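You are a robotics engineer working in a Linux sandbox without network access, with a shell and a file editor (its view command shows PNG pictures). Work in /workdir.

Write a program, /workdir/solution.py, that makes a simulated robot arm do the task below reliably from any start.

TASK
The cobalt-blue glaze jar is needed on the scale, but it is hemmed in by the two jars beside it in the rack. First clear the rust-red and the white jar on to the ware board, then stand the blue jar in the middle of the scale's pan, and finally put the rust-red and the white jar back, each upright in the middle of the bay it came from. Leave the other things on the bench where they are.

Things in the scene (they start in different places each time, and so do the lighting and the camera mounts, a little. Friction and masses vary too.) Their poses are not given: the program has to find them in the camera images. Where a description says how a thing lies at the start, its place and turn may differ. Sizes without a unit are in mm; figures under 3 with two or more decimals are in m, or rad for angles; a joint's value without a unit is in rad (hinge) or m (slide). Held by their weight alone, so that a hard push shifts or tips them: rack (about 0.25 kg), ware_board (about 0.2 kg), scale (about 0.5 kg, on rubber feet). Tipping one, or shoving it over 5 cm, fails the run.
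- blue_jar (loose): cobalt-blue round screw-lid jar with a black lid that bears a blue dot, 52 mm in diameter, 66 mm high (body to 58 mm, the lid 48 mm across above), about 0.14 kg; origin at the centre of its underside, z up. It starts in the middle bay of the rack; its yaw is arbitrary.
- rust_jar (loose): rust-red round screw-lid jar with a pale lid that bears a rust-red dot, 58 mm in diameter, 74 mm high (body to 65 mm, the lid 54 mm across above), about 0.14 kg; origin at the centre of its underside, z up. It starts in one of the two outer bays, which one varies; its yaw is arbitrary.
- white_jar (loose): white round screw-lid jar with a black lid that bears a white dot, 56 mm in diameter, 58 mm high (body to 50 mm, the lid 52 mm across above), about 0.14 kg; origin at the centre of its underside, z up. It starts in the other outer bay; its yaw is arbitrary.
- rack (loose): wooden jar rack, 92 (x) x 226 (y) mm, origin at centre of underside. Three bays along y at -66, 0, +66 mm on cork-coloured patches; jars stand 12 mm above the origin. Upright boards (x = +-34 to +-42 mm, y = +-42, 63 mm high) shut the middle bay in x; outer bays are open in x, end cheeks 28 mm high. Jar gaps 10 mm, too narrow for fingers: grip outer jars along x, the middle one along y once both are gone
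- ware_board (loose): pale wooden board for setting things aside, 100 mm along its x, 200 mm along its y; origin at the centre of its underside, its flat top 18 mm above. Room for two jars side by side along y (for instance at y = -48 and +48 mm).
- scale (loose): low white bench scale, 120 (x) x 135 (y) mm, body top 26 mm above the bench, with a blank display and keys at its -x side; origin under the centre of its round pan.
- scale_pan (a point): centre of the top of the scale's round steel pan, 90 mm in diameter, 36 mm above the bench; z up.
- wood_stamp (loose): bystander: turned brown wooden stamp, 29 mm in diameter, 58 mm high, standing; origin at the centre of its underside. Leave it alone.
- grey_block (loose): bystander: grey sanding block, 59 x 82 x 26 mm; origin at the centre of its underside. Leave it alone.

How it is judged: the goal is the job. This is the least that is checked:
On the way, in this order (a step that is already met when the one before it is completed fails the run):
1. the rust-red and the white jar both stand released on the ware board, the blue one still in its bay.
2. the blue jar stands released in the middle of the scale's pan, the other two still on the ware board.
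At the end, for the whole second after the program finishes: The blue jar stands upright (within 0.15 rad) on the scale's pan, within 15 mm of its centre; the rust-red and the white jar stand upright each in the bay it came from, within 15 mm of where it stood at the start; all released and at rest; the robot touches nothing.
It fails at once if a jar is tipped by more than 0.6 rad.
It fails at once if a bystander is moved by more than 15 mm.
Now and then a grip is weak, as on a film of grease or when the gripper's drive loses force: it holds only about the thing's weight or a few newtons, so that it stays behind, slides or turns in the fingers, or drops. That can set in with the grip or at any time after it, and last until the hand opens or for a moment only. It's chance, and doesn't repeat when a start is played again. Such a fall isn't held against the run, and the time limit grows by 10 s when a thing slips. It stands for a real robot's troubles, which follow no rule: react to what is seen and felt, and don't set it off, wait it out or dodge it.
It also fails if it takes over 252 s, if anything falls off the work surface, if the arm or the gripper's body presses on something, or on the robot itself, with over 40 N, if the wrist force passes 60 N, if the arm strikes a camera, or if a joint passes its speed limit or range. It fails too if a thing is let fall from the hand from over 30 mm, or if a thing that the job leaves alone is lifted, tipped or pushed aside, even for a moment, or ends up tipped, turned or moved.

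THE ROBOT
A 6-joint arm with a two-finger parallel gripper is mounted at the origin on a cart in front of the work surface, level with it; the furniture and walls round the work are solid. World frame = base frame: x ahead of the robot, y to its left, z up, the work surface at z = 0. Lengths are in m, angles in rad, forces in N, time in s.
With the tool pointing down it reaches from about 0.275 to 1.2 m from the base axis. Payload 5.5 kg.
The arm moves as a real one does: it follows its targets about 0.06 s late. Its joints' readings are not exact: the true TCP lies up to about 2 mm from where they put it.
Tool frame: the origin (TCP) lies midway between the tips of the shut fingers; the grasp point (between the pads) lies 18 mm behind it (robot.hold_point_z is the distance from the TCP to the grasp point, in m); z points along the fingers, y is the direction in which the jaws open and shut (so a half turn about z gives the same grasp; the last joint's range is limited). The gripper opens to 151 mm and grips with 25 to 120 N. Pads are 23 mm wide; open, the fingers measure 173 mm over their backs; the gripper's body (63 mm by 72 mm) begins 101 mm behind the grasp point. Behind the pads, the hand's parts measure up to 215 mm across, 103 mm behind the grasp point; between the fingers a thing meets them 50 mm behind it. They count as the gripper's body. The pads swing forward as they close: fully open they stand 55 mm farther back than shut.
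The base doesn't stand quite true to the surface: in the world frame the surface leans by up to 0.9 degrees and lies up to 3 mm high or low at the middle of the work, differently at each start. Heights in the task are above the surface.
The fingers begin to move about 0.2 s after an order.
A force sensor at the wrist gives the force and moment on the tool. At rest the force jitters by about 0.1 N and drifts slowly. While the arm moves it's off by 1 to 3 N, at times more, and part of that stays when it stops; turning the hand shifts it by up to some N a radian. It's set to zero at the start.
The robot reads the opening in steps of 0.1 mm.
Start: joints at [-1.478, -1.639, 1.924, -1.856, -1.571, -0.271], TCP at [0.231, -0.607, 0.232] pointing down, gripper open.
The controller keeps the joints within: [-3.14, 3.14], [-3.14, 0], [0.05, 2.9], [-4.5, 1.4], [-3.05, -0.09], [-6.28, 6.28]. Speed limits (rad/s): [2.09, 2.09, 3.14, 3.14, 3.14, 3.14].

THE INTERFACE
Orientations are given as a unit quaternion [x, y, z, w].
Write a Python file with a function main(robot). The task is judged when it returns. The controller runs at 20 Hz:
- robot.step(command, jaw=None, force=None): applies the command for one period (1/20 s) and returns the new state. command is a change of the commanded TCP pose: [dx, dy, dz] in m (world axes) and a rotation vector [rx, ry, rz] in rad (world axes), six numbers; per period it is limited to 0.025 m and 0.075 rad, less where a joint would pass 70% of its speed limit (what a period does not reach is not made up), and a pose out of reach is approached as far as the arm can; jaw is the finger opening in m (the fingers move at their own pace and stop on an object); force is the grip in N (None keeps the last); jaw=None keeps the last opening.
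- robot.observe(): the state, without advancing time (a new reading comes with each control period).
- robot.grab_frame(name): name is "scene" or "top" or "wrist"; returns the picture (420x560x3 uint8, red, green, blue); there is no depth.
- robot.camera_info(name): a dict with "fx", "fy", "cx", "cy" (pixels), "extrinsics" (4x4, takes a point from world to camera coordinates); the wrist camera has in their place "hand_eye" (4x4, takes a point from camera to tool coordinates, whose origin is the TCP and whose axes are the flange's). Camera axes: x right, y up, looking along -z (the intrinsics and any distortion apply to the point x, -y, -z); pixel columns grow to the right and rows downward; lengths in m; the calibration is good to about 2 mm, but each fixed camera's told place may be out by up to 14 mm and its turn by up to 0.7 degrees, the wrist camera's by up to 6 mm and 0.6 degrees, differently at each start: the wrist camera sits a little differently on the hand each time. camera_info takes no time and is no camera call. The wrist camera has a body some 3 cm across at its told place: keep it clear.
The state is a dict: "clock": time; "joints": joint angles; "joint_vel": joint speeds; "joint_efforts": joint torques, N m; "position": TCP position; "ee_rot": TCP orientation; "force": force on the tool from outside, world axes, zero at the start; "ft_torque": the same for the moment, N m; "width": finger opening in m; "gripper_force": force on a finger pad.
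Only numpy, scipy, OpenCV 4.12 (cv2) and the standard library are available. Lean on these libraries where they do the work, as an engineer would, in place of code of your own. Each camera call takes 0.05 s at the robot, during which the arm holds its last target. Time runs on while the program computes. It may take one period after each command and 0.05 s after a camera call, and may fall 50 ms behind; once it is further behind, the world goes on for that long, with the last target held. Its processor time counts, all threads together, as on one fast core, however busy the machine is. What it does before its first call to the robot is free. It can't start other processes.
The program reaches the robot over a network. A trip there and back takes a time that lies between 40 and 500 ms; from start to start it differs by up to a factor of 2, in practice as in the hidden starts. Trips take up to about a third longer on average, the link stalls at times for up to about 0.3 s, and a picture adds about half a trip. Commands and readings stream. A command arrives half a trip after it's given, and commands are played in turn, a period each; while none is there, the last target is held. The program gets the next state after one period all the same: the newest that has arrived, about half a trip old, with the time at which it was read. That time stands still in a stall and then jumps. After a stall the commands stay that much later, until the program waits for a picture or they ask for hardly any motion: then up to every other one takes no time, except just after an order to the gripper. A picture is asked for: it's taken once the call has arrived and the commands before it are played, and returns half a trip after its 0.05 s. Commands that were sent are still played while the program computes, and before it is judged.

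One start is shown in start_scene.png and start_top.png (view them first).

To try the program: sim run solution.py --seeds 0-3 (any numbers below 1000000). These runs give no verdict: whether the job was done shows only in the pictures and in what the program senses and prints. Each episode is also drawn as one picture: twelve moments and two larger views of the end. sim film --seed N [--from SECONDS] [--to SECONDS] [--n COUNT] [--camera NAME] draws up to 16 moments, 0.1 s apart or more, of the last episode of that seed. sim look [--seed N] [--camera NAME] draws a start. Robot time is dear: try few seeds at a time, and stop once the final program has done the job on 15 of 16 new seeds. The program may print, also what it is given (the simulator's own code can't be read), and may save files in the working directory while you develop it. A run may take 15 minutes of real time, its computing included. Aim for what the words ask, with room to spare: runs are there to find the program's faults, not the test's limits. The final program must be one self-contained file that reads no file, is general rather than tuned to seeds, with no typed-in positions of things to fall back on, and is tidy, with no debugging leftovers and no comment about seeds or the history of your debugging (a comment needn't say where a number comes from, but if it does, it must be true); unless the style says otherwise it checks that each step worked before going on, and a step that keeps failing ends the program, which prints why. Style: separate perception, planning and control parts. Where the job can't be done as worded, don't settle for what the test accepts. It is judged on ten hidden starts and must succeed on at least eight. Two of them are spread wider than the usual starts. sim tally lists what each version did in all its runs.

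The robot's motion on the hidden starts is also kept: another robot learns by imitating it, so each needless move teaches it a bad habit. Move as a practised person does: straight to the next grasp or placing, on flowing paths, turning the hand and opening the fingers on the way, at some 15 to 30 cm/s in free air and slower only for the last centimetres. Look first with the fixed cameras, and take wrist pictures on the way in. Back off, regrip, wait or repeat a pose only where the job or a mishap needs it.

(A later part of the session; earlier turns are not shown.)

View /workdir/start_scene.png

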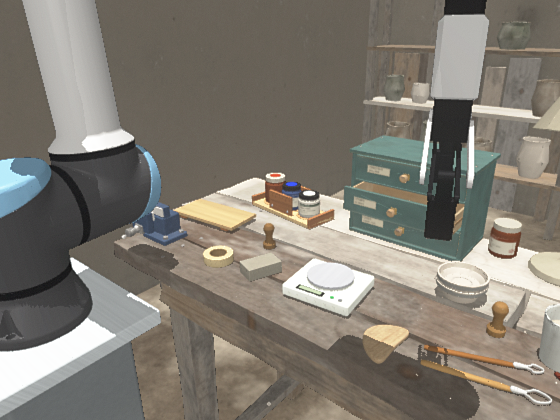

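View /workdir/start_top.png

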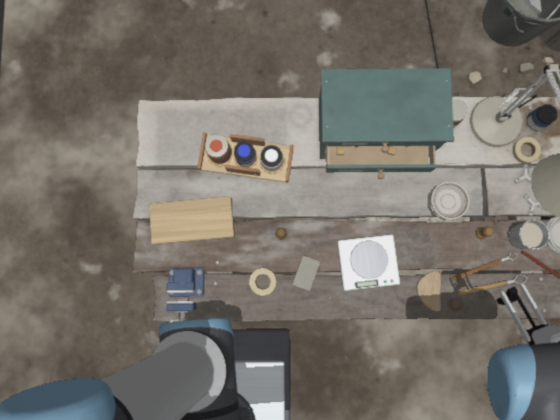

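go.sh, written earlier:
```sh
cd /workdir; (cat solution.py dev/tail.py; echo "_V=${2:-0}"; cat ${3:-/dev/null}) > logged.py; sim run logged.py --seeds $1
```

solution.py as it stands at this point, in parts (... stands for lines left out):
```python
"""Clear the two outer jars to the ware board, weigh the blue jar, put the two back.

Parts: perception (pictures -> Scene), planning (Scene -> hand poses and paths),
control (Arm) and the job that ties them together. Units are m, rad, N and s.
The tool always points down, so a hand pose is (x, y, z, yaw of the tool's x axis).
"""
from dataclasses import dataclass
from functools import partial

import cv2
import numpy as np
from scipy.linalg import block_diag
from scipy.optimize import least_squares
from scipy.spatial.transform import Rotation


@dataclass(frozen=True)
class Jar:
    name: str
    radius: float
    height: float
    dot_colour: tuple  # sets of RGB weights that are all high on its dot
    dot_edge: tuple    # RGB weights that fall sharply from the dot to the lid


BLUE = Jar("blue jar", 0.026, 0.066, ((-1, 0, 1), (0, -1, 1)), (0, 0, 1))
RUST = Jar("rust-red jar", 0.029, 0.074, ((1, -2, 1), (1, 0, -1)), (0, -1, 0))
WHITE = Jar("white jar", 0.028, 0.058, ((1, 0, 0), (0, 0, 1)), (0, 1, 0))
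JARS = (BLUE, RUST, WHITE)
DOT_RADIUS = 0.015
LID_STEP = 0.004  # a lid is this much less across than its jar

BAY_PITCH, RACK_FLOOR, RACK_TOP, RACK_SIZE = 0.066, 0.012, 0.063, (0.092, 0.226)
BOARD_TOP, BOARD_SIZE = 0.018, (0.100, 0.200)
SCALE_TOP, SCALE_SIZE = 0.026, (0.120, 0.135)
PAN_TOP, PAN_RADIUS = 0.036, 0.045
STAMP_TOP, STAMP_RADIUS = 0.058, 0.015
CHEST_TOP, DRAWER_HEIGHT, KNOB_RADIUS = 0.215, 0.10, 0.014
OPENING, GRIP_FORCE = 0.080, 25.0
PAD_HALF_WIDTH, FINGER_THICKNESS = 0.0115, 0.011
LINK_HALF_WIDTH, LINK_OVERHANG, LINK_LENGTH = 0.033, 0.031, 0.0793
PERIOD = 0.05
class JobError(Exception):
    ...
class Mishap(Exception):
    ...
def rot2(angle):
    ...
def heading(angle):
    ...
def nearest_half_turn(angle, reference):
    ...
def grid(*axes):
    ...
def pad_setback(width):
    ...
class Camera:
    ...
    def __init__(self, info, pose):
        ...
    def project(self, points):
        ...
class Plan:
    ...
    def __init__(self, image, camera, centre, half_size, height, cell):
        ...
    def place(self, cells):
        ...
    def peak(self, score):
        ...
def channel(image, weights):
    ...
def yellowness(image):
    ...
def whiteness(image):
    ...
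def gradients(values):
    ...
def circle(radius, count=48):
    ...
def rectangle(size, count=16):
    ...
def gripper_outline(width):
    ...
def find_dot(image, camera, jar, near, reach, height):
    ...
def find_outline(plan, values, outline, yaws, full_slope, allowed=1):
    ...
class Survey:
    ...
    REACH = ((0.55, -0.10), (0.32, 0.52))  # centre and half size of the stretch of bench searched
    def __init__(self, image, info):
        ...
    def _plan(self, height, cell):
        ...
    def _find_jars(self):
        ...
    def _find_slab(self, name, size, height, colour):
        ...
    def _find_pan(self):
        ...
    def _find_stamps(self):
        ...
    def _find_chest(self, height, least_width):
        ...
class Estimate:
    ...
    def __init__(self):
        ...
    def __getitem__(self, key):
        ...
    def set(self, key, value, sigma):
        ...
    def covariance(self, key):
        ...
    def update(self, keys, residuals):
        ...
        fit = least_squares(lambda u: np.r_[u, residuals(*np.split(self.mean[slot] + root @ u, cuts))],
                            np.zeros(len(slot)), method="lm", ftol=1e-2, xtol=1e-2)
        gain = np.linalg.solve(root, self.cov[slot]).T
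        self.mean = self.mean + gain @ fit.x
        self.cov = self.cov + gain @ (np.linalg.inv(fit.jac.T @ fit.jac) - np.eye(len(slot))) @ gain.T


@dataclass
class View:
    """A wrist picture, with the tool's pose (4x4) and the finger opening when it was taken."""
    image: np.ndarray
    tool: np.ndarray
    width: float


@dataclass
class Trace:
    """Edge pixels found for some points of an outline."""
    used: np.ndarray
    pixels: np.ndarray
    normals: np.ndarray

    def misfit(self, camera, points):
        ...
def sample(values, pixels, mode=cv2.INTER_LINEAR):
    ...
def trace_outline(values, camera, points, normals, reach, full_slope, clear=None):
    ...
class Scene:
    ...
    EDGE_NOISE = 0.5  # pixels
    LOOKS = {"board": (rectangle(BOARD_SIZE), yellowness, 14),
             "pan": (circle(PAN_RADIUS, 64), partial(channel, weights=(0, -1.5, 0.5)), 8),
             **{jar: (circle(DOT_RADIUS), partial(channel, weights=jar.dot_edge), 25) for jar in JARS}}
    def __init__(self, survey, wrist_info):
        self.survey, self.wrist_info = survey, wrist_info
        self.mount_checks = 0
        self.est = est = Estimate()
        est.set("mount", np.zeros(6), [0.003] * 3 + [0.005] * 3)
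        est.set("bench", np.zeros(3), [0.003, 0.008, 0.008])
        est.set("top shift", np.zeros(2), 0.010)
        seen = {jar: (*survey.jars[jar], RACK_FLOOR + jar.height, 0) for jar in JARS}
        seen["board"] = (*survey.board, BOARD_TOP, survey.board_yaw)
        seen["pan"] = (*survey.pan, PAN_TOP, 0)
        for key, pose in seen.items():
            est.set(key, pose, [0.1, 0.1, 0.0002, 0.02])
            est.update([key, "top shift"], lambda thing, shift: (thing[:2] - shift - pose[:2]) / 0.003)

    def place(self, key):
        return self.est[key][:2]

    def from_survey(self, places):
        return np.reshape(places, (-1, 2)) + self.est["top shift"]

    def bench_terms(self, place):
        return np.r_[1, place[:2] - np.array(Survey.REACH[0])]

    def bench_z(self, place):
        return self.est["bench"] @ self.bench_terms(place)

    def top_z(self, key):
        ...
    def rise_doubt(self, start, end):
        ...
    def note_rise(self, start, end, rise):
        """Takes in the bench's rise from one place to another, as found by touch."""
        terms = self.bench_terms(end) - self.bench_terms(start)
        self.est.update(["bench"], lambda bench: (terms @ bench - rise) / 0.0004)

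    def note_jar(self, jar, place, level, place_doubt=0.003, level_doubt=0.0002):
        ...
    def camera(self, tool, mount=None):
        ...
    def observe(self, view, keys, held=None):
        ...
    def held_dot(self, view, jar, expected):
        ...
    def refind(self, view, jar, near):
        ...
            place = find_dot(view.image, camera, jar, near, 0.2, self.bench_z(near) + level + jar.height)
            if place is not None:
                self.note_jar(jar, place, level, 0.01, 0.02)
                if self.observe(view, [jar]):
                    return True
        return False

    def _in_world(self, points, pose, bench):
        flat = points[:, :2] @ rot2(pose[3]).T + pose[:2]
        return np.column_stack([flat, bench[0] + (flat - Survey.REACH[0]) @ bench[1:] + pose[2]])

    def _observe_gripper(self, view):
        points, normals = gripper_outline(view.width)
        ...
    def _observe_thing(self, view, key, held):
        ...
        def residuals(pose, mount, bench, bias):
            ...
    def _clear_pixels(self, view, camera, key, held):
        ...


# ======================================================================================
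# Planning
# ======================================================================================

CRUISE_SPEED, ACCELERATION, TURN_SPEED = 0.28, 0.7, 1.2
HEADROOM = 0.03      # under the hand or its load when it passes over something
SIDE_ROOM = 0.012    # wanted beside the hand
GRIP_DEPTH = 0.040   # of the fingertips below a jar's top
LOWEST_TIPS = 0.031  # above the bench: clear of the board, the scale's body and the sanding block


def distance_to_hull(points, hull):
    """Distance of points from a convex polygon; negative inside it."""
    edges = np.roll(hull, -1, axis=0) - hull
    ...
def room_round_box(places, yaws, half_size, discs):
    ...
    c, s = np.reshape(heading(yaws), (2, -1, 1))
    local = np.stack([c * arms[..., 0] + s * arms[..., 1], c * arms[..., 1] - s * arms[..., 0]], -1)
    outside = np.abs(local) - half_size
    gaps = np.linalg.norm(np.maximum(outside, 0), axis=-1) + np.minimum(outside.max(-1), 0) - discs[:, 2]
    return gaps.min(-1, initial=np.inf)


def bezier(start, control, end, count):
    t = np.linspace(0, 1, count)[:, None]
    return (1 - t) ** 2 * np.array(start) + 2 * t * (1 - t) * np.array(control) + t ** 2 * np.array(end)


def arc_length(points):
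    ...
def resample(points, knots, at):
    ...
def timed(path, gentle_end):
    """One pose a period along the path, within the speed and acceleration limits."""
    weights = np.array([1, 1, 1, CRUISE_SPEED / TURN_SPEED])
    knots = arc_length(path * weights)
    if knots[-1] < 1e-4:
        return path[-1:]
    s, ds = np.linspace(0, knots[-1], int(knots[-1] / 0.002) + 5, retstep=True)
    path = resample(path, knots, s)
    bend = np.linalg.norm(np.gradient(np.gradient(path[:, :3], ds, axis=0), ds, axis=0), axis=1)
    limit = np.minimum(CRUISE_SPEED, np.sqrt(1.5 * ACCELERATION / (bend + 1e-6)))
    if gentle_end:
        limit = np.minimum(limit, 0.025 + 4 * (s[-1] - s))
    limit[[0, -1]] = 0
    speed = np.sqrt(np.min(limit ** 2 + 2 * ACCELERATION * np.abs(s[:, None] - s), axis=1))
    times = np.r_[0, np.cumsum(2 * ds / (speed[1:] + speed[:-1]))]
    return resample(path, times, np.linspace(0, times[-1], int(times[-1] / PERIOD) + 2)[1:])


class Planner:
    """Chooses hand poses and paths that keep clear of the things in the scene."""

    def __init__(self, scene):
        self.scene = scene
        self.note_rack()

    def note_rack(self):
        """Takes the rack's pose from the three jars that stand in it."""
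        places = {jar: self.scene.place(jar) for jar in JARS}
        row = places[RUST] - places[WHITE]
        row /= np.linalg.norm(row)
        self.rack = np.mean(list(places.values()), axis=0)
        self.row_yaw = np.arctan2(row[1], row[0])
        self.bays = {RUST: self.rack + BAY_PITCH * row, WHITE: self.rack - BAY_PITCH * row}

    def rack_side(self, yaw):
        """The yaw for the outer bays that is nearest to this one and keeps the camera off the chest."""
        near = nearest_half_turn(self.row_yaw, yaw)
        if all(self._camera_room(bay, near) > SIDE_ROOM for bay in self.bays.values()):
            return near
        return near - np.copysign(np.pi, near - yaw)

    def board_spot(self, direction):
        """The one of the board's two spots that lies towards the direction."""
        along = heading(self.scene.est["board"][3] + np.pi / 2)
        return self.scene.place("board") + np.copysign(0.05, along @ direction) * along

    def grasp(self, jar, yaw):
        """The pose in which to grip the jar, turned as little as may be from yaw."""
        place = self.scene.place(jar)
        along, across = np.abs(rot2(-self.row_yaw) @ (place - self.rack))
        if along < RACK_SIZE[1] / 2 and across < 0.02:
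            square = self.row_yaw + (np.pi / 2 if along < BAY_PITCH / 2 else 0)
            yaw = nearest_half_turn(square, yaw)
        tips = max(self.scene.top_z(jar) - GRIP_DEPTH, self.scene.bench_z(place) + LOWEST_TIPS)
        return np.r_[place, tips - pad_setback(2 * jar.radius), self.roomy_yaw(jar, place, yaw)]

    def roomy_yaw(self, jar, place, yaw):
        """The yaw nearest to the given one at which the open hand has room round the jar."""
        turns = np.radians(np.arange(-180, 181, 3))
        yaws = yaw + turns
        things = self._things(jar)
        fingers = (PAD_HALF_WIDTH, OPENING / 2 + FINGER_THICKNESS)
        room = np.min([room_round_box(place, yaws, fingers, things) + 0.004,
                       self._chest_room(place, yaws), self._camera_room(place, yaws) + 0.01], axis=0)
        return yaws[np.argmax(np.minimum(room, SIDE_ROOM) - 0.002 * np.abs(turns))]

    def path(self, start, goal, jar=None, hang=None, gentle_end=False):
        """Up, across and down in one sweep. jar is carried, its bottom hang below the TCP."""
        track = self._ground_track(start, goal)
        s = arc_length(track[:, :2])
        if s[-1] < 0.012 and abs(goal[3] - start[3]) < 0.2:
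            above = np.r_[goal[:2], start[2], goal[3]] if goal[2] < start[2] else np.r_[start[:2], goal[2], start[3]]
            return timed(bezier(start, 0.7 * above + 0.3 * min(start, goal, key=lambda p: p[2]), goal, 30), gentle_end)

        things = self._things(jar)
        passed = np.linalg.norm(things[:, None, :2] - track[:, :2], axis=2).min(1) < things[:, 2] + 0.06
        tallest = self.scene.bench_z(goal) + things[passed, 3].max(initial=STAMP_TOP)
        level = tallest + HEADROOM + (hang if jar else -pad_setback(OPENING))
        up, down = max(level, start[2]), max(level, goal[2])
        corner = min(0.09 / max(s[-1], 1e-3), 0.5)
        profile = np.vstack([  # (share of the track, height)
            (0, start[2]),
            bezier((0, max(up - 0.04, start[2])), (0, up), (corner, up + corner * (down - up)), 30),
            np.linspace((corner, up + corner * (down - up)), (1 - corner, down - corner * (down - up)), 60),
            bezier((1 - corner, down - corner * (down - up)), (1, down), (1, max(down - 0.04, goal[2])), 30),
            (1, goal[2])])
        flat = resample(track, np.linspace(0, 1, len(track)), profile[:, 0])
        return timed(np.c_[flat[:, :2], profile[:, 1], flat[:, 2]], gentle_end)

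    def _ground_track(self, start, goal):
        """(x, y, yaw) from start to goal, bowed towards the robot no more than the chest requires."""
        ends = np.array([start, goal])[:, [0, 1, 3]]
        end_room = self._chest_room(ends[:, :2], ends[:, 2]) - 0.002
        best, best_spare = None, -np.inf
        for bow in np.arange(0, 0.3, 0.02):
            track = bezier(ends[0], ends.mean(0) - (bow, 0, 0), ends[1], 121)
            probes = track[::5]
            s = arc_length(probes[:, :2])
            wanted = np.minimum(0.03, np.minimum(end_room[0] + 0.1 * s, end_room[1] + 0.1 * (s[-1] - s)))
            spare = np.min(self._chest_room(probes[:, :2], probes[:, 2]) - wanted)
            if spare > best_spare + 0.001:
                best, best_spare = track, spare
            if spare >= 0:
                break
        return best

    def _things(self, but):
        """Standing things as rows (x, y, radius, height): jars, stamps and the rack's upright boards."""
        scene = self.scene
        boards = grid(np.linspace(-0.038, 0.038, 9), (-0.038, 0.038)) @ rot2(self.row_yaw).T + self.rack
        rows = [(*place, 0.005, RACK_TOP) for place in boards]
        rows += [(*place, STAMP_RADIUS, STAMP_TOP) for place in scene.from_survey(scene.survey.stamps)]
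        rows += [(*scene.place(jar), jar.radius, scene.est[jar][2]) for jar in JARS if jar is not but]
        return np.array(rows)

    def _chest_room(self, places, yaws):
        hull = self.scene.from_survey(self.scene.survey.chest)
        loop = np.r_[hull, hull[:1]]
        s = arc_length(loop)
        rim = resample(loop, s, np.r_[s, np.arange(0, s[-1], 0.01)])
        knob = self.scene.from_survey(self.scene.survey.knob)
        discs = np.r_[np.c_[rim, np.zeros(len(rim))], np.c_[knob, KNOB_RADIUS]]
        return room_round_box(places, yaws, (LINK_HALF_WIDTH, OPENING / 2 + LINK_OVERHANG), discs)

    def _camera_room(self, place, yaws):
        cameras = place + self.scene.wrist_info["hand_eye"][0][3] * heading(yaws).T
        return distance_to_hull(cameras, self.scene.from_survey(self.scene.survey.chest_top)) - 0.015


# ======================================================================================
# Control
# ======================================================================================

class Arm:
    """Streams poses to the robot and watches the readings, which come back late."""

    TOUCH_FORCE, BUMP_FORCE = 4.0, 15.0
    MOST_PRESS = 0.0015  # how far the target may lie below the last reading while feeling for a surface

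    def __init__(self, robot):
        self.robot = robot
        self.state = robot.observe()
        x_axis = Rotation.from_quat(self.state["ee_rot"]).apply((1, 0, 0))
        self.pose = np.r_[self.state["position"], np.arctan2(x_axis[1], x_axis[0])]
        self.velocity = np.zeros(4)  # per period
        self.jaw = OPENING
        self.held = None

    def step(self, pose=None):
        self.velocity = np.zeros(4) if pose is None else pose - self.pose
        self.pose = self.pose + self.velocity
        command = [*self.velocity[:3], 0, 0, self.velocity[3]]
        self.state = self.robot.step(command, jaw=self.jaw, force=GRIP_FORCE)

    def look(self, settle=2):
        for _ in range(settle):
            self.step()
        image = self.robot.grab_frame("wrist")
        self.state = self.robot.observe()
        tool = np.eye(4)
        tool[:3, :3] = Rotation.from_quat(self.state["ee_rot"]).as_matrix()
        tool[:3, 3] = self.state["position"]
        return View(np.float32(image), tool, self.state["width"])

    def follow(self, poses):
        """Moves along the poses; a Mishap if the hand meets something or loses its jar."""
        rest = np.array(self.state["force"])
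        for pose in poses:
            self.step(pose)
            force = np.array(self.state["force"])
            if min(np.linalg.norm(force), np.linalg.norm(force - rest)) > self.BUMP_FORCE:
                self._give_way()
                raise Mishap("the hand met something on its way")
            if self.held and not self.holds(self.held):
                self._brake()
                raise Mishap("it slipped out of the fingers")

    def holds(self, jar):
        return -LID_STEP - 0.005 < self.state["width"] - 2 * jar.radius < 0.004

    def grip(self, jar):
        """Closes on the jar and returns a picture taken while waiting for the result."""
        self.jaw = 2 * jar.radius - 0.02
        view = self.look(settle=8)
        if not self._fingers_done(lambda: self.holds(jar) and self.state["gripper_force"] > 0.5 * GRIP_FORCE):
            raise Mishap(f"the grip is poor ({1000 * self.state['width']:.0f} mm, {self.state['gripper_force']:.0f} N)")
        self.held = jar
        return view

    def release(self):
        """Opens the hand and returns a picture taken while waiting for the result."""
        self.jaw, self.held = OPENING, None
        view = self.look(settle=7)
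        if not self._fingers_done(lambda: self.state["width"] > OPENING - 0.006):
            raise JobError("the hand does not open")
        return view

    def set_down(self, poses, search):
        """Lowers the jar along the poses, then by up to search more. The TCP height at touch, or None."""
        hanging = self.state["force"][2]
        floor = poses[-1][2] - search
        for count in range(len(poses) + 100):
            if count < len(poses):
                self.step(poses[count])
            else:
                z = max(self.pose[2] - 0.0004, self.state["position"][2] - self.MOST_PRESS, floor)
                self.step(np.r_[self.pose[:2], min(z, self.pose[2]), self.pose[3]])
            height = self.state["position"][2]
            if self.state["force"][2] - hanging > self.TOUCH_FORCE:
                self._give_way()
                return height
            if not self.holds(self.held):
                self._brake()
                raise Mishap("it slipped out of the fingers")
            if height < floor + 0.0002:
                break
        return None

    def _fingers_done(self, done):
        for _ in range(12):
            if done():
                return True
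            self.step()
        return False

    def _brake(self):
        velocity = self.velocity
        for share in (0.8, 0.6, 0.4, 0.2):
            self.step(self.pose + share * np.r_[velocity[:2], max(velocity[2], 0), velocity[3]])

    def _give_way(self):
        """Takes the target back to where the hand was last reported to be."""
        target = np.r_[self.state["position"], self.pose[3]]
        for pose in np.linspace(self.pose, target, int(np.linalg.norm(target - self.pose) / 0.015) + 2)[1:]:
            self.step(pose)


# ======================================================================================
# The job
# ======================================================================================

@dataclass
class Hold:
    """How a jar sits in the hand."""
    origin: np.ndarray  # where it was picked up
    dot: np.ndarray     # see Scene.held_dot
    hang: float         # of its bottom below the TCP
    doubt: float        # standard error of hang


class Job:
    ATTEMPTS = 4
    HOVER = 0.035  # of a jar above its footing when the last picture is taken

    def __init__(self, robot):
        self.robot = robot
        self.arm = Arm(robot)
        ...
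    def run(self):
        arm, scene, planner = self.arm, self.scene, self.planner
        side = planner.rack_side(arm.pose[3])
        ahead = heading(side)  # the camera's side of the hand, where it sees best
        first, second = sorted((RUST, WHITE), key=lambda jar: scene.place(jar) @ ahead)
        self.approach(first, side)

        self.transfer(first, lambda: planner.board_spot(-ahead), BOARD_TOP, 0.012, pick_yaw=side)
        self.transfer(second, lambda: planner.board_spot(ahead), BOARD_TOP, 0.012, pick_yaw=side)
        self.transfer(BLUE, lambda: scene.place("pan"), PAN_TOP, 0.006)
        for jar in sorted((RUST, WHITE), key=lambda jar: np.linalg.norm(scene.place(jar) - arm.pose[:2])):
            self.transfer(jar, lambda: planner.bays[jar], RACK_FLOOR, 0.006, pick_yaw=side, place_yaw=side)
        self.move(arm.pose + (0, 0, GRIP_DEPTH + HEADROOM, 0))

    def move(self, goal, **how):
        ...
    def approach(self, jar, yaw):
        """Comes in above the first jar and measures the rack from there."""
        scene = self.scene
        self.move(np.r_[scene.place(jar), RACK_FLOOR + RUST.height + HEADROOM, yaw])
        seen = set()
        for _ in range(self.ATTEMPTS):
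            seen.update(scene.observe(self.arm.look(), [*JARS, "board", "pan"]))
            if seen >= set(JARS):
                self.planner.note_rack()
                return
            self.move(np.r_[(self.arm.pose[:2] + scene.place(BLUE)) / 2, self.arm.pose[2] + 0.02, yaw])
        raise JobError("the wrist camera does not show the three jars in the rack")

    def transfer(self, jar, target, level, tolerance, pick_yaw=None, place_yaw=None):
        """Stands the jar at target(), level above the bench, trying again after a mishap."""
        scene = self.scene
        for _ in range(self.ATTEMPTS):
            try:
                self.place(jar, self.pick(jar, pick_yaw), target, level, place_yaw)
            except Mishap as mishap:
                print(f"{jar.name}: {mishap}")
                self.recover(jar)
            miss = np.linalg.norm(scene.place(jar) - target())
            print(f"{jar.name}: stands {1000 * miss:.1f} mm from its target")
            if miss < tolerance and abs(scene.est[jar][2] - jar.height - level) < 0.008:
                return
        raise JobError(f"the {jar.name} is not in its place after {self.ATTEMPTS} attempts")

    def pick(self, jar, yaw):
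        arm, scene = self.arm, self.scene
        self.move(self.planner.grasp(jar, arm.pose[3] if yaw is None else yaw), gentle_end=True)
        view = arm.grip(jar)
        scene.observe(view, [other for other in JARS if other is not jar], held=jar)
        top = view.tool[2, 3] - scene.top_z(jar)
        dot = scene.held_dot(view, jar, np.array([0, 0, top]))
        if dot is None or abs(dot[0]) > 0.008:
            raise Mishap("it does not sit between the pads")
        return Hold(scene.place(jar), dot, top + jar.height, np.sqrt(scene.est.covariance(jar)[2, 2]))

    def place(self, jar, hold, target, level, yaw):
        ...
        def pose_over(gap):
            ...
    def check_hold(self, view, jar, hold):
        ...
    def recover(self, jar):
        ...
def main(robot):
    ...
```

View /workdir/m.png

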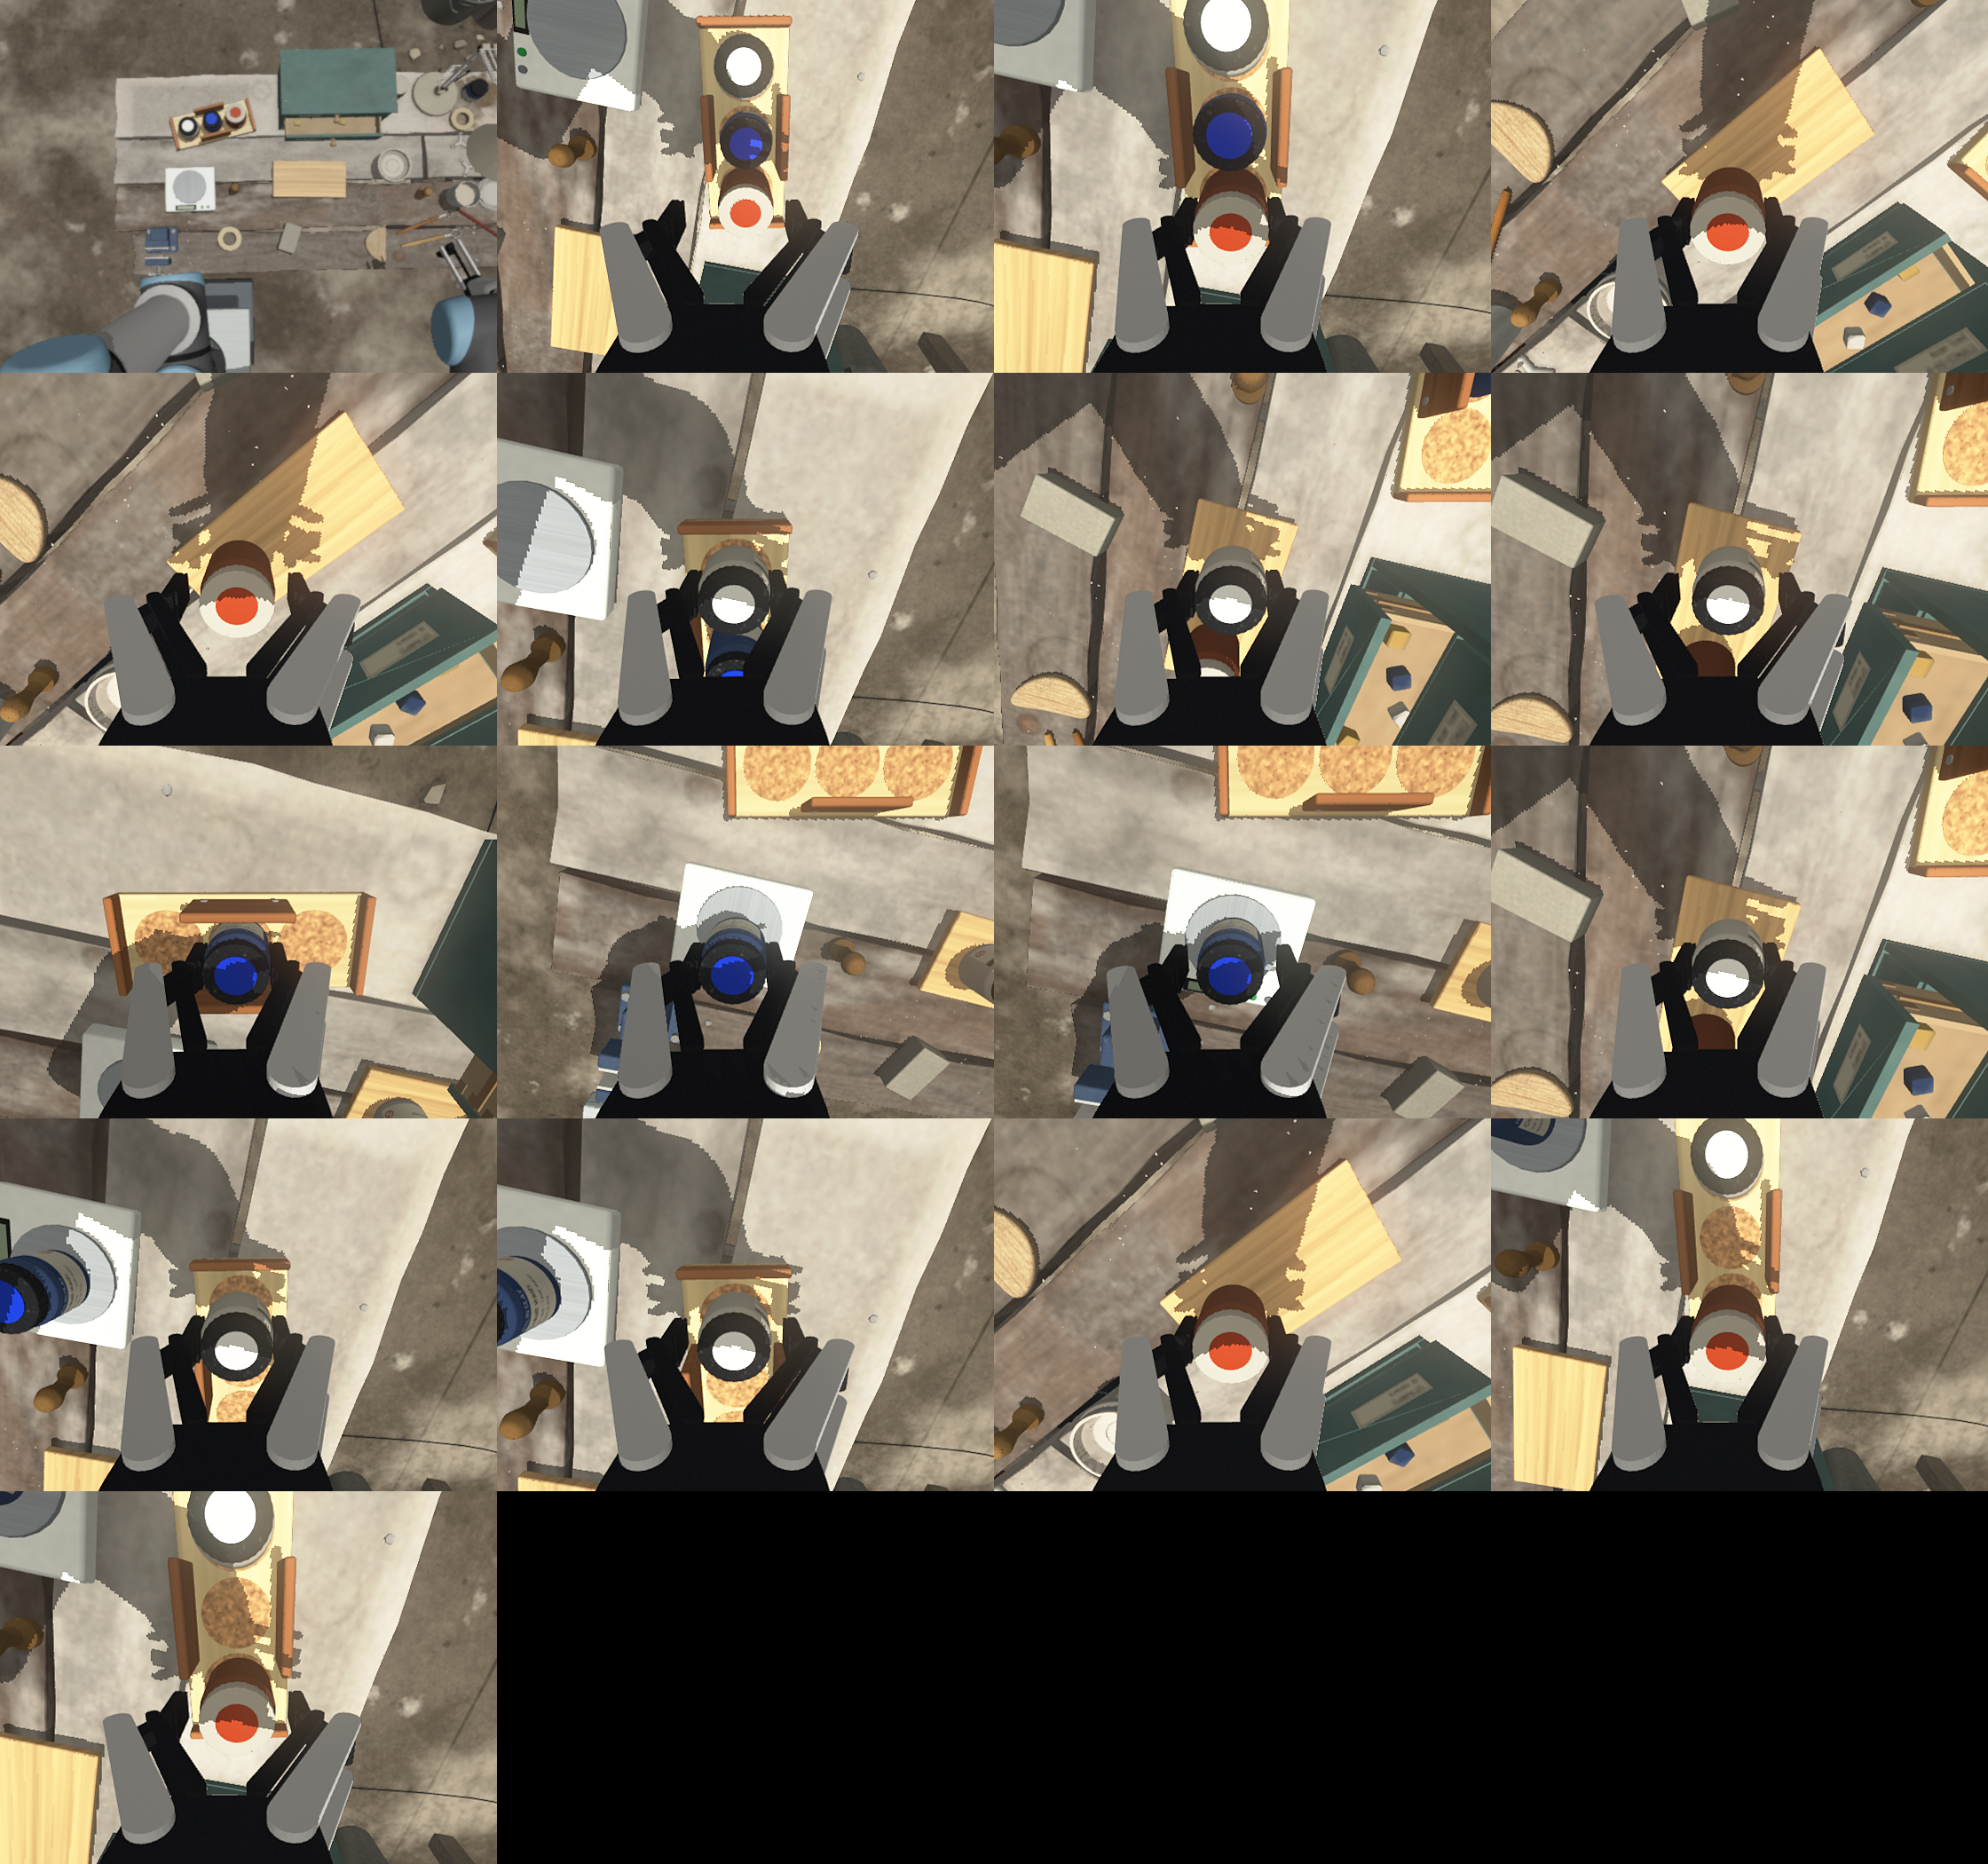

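```bash
cd /workdir; python3 - <<'E'
exec(open('dev/ed.py').read())
between("    def _ground_track","    def _things",'''    def _ground_track(self, start, goal):
        """(x, y, yaw) from start to goal, bowed no more than is needed to get round the chest."""
        ends = np.array([start, goal])[:, [0, 1, 3]]
        end_room = self._chest_room(ends[:, :2], ends[:, 2]) - 0.002
        sideways = np.linspace(-0.24, 0.24, 13)
        for bows in (np.zeros((1, 3)), grid(np.linspace(-0.24, 0, 9), sideways, [0])):
            controls = ends.mean(0) + bows
            probes = bezier(ends[0], controls[:, None], ends[1], 25)
            room = self._chest_room(probes[..., :2], probes[..., 2].ravel()).reshape(len(bows), -1)
            from_ends = np.linalg.norm(probes[..., None, :2] - ends[:, :2], axis=-1)
            wanted = np.minimum(PASSING_ROOM + 2 * self.scene.survey_doubt(), (end_room + 0.1 * from_ends).min(-1))
            lack = np.maximum(wanted - room, 0).max(1)
            best = np.argmin(np.linalg.norm(np.diff(probes[..., :2], axis=1), axis=2).sum(1) + 30 * lack)
            if lack[best] == 0:
                break
        if room[best].min() < min(0, end_room.min() - 0.003):
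            raise JobError("there is no way round the drawer chest")
        return bezier(ends[0], controls[best], ends[1], 121)

''')
rep("""        rim = resample(loop, s, np.r_[s, np.arange(0, s[-1], 0.01)])
""","""        rim = resample(loop, s, np.r_[s, np.arange(0, s[-1], 0.012)])
""")
rep("SIDE_ROOM = 0.012    # wanted beside the hand\n","SIDE_ROOM = 0.012    # wanted beside the hand where it grips or lets go\nPASSING_ROOM = 0.025  # and where it passes the chest\n")
rep("HEADROOM = 0.03 ","HEADROOM = 0.04 ")
rep("    def bench_terms(",'''    def survey_doubt(self):
        """Standard error of places that only the top camera has seen."""
        return np.sqrt(self.est.covariance("top shift")[0, 0])

    def bench_terms(''')
rep("est.set(key, pose, [0.1, 0.1, 0.0002, 0.02])","est.set(key, pose, [0.1, 0.1, 0.0004 if key in JARS else 0.002, 0.02])")
rep("[0.003, 0.008, 0.008]","[0.003, 0.009, 0.009]")
rep("(terms @ bench - rise) / 0.0004","(terms @ bench - rise) / 0.0003")
rep('''    weights = np.array([1, 1, 1, CRUISE_SPEED / TURN_SPEED])
    knots = arc_length(path * weights)
''','''    steps = np.abs(np.diff(path, axis=0))
    lengths = np.maximum(np.linalg.norm(steps[:, :3], axis=1), steps[:, 3] * CRUISE_SPEED / TURN_SPEED)
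    knots = np.r_[0, np.cumsum(lengths)]
''')
rep('''    def grasp(self, jar, yaw):''','''    def lookout(self, jar, yaw):
        """A pose above an outer jar, moved along the rack if the chest may be too close."""
        places = np.linspace(self.scene.place(jar), self.rack, 12)
        room = np.minimum(self._chest_room(places, yaw), SIDE_ROOM + 3 * self.scene.survey_doubt())
        return np.r_[places[np.argmax(room)], RACK_FLOOR + RUST.height + HEADROOM, yaw]

    def footing(self, place):
        """The height above the bench of what a jar at this place would stand on."""
        scene, spot = self.scene, np.array([[*place, 0]])
        if room_round_box(self.rack, self.row_yaw + np.pi / 2, np.divide(RACK_SIZE, 2), spot) < 0:
            return RACK_FLOOR
        if room_round_box(scene.place("board"), scene.est["board"][3], np.divide(BOARD_SIZE, 2), spot) < 0:
            return BOARD_TOP
        return PAN_TOP if np.linalg.norm(place - scene.place("pan")) < PAN_RADIUS else 0

    def grasp(self, jar, yaw):''')
rep('''        floor = poses[-1][2] - search
''','''        floor = poses[-1][2] - search
        pushes = [0, 0, 0]
''')
rep('''            if self.state["force"][2] - hanging > self.TOUCH_FORCE:
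''','''            pushes.append(self.state["force"][2] - hanging)
            steady_push = min(pushes[-4:]) if height < poses[-1][2] + 0.002 else 0
            if max(pushes[-1], 2 * steady_push) > self.TOUCH_FORCE:
''')
rep("HOVER = 0.035  # of a jar above its footing when the last picture is taken","HOVER = GRIP_DEPTH + 0.002  # of a jar over its footing for the last picture: more than it can have slid")
rep("self.move(np.r_[scene.place(jar), RACK_FLOOR + RUST.height + HEADROOM, yaw])","self.move(self.planner.lookout(jar, yaw))")
between("        self.transfer(first,","    def move(",'''        self.transfer(first, Goal("board", lambda: planner.board_spot(-ahead), BOARD_TOP, 0.012), side)
        self.transfer(second, Goal("board", lambda: planner.board_spot(ahead), BOARD_TOP, 0.012), side)
        self.transfer(BLUE, Goal("pan", lambda: scene.place("pan"), PAN_TOP, 0.006))
        for jar in sorted((RUST, WHITE), key=lambda jar: np.linalg.norm(scene.place(jar) - arm.pose[:2])):
            self.transfer(jar, Goal("rack", partial(planner.bays.get, jar), RACK_FLOOR, 0.006, side), side)
        self.move(arm.pose + (0, 0, GRIP_DEPTH + HEADROOM, 0))

''')
rep('''class Job:''','''@dataclass
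class Goal:
    """Where a jar is to stand."""
    support: str
    place: Callable  # gives the present estimate of (x, y)
    level: float     # above the bench
    tolerance: float
    yaw: float = None  # of the hand, where that matters


class Job:''')
rep("from functools import partial\n","from functools import partial\nfrom typing import Callable\n")
rep('''    hang: float         # of its bottom below the TCP
''','''    offset: float       # of the middle of its bottom along the tool's x axis
    hang: float         # of its lowest point below the TCP
''')
between("    def transfer(","def main(",'''    def transfer(self, jar, goal, grip_yaw=None):
        """Stands the jar at the goal, trying again after a mishap."""
        arm, scene = self.arm, self.scene
        hold = None
        for _ in range(self.ATTEMPTS):
            try:
                hold = hold or self.pick(jar, grip_yaw)
                self.place(jar, hold, goal)
            except Mishap as mishap:
                print(f"{jar.name}: {mishap}")
                if hold and arm.held and arm.holds(jar):
                    self.check_hold(arm.look(), jar, hold)
                    continue
                self.recover(jar)
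            hold = None
            miss = np.linalg.norm(scene.place(jar) - goal.place())
            print(f"{jar.name}: stands {1000 * miss:.1f} mm from its place on the {goal.support}")
            if miss < goal.tolerance and abs(scene.est[jar][2] - jar.height - goal.level) < 0.008:
                return
        raise JobError(f"the {jar.name} is not on the {goal.support} after {self.ATTEMPTS} attempts")

    def pick(self, jar, yaw):
        arm, scene = self.arm, self.scene
        self.move(self.planner.grasp(jar, arm.pose[3] if yaw is None else yaw), gentle_end=True)
        view = arm.grip(jar)
        scene.observe(view, [other for other in JARS if other is not jar], held=jar)
        top = view.tool[2, 3] - scene.top_z(jar)
        dot = scene.held_dot(view, jar, np.array([0, 0, top]))
        if dot is None or abs(dot[0] + 0.02 * np.sin(dot[3])) > 0.008:
            raise Mishap("it does not sit between the pads")
        lean, drop = bottom_from_dot(jar, dot[3])
        return Hold(scene.place(jar), dot, dot[0] + lean, top + drop, np.sqrt(scene.est.covariance(jar)[2, 2]))

    def place(self, jar, hold, goal):
        arm, scene, planner = self.arm, self.scene, self.planner
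        yaw = planner.roomy_yaw(jar, goal.place(), arm.pose[3] if goal.yaw is None else goal.yaw)

        def pose_over(gap):
            place = goal.place()
            return np.r_[place - hold.offset * heading(yaw), scene.bench_z(place) + goal.level + hold.hang + gap, yaw]

        self.move(pose_over(self.HOVER), jar=jar, hang=hold.hang)
        view = arm.look()
        if goal.support in scene.LOOKS:
            scene.observe(view, [goal.support], held=jar)
        self.check_hold(view, jar, hold)

        doubt = np.hypot(hold.doubt, scene.rise_doubt(hold.origin, goal.place()))
        gap = 2 * doubt - 0.0012  # a well-known surface is met directly, any other is felt for
        touch = arm.set_down(planner.path(arm.pose, pose_over(gap), jar, hold.hang, gentle_end=True),
                             gap + 2 * doubt + 0.003)
        if touch is not None and hold.doubt < 0.0005 and abs(touch - pose_over(0)[2]) < 3 * doubt + 0.001:
            scene.note_rise(hold.origin, goal.place(), touch - hold.hang - goal.level - scene.bench_z(hold.origin))
        scene.note_jar(jar, goal.place(), goal.level)
        if not scene.observe(arm.release(), [jar]):
            raise Mishap("it is not seen where it was set down")

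    def check_hold(self, view, jar, hold):
        """Corrects the hold if the jar has moved in the fingers."""
        dot = self.scene.held_dot(view, jar, hold.dot)
        if dot is None:
            hold.doubt = 0.012
            return
        camera = self.scene.camera(np.eye(4))
        if np.linalg.norm(camera.project(dot[:3]) - camera.project(hold.dot[:3])) > 1 or dot[2] - hold.dot[2] > 0.004:
            print(f"{jar.name}: has slid {1000 * (dot[2] - hold.dot[2]):.0f} mm and leans {dot[3]:.2f} rad")
            lean, drop = bottom_from_dot(jar, dot[3])
            hold.hang += dot[2] + drop - hold.dot[2] - bottom_from_dot(jar, hold.dot[3])[1]
            hold.dot, hold.offset, hold.doubt = dot, dot[0] + lean, np.hypot(hold.doubt, 0.002)

    def recover(self, jar):
        """Frees the hand and finds the jar again, from higher up if need be."""
        arm, scene = self.arm, self.scene
        reported = np.array(arm.state["position"])
        near = reported[:2] if arm.held else scene.place(jar)
        found = np.linalg.norm(reported - arm.pose[:3]) < 0.003 and scene.refind(arm.release(), jar, near)
        arm.jaw, arm.held = OPENING, None
        for height in (0.13, 0.22, 0.32):
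            if not found:
                self.move(np.r_[near, height, self.planner.roomy_yaw(jar, near, arm.pose[3])])
                found = scene.refind(arm.look(), jar, near)
        if not found:
            raise JobError(f"the {jar.name} is not seen standing anywhere")
        scene.settle(jar, self.planner.footing(scene.place(jar)))


''')
rep('''    def _in_world(''','''    def settle(self, jar, level):
        """Takes in that the jar stands at this level, unless the pictures speak against it."""
        if abs(self.est[jar][2] - jar.height - level) < 0.008:
            self.est.update([jar], lambda pose: (pose[2] - jar.height - level) / 0.0008)

    def _in_world(''')
rep('''def bezier(''','''def bottom_from_dot(jar, tilt):
    """From a held jar's dot: how far aside the middle of its bottom is, and how far down its lowest point."""
    tilt = tilt if abs(tilt) > 0.06 else 0  # less is within the error of measurement
    return jar.height * np.sin(tilt), jar.height * np.cos(tilt) + jar.radius * abs(np.sin(tilt))


def bezier(''')
rep("top = view.tool[2, 3] - scene.top_z(jar)","top = view.tool[2, 3] - scene.top_z(jar)")
save()
E
sh dev/go.sh 2-5
```

```text
seed 2: ran (54.96 s, 0.41 s of it while the program computed)
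  peaks (forces smoothed over 0.04 s; joint_speed as a share of its limit): {'wrist_N': 32.04, 'joint_speed': 0.33}
  printed:
    id a8a1c
     10.4  12.4 touch-aim -1.5 search 9.2 yaw 72
    white jar: stands 0.7 mm from its place on the board
     21.4  23.2 touch-aim -0.7 search 3.8 yaw 72
    rust-red jar: stands 0.2 mm from its place on the board
     30.6  31.8 touch-aim 2.0 search 6.7 yaw 162
    blue jar: stands 2.1 mm from its place on the pan
     40.2  41.4 touch-aim 0.9 search 3.0 yaw 71
    rust-red jar: stands 0.5 mm from its place on the rack
     50.1  51.4 touch-aim 0.9 search 2.8 yaw 71
    white jar: stands 1.7 mm from its place on the rack
    Done.
seed 3: ran (47.99 s, 0.39 s of it while the program computed)
  peaks (forces smoothed over 0.04 s; joint_speed as a share of its limit): {'wrist_N': 17.11, 'joint_speed': 0.26}
  printed:
    id cf26f
      9.4  11.0 touch-aim -1.4 search 9.1 yaw -80
    white jar: stands 1.3 mm from its place on the board
     18.4  19.5 touch-aim 0.1 search 4.0 yaw -80
    rust-red jar: stands 1.1 mm from its place on the board
     26.0  27.1 touch-aim -0.1 search 4.4 yaw 10
    blue jar: stands 1.2 mm from its place on the pan
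     34.7  35.8 touch-aim 0.3 search 3.0 yaw -80
    white jar: stands 1.2 mm from its place on the rack
     43.8  44.9 touch-aim 0.8 search 2.9 yaw -80
    rust-red jar: stands 1.4 mm from its place on the rack
    Done.
seed 4: ran (50.99 s, 0.23 s of it while the program computed)
  peaks (forces smoothed over 0.04 s; joint_speed as a share of its limit): {'wrist_N': 19.74, 'joint_speed': 0.53}
  printed:
    id 9153f
      9.8  11.1 touch-aim 0.1 search 9.0 yaw -30
    rust-red jar: stands 1.6 mm from its place on the board
     18.7  20.0 touch-aim 0.3 search 3.7 yaw -150
    white jar: stands 1.1 mm from its place on the board
     27.0  28.2 touch-aim 0.8 search 5.0 yaw -183
    blue jar: stands 1.2 mm from its place on the pan
     36.8  38.1 touch-aim 0.7 search 3.0 yaw -94
    rust-red jar: stands 1.3 mm from its place on the rack
     46.3  47.5 touch-aim 1.0 search 2.8 yaw -94
    white jar: stands 0.2 mm from its place on the rack
    Done.
seed 5: ran (46.07 s, 0.21 s of it while the program computed)
  peaks (forces smoothed over 0.04 s; joint_speed as a share of its limit): {'wrist_N': 20.43, 'joint_speed': 0.58}
  printed:
    id 5749b
      8.6  10.2 touch-aim -0.6 search 6.5 yaw -106
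    white jar: stands 0.7 mm from its place on the board
     17.0  18.6 touch-aim -1.1 search 3.9 yaw -106
    rust-red jar: stands 0.6 mm from its place on the board
     25.4  27.1 touch-aim -0.7 search 7.3 yaw -16
    blue jar: stands 0.8 mm from its place on the pan
     33.8  35.0 touch-aim 0.9 search 3.0 yaw -107
    rust-red jar: stands 0.6 mm from its place on the rack
     41.7  42.8 touch-aim 1.0 search 2.8 yaw -107
    white jar: stands 0.7 mm from its place on the rack
    Done.
seed 2 drawn, picture: /workdir/pics/film_10_2.png
seed 3 drawn, picture: /workdir/pics/film_10_3.png
seed 4 drawn, picture: /workdir/pics/film_10_4.png
seed 5 drawn, picture: /workdir/pics/film_10_5.png
4 run
```

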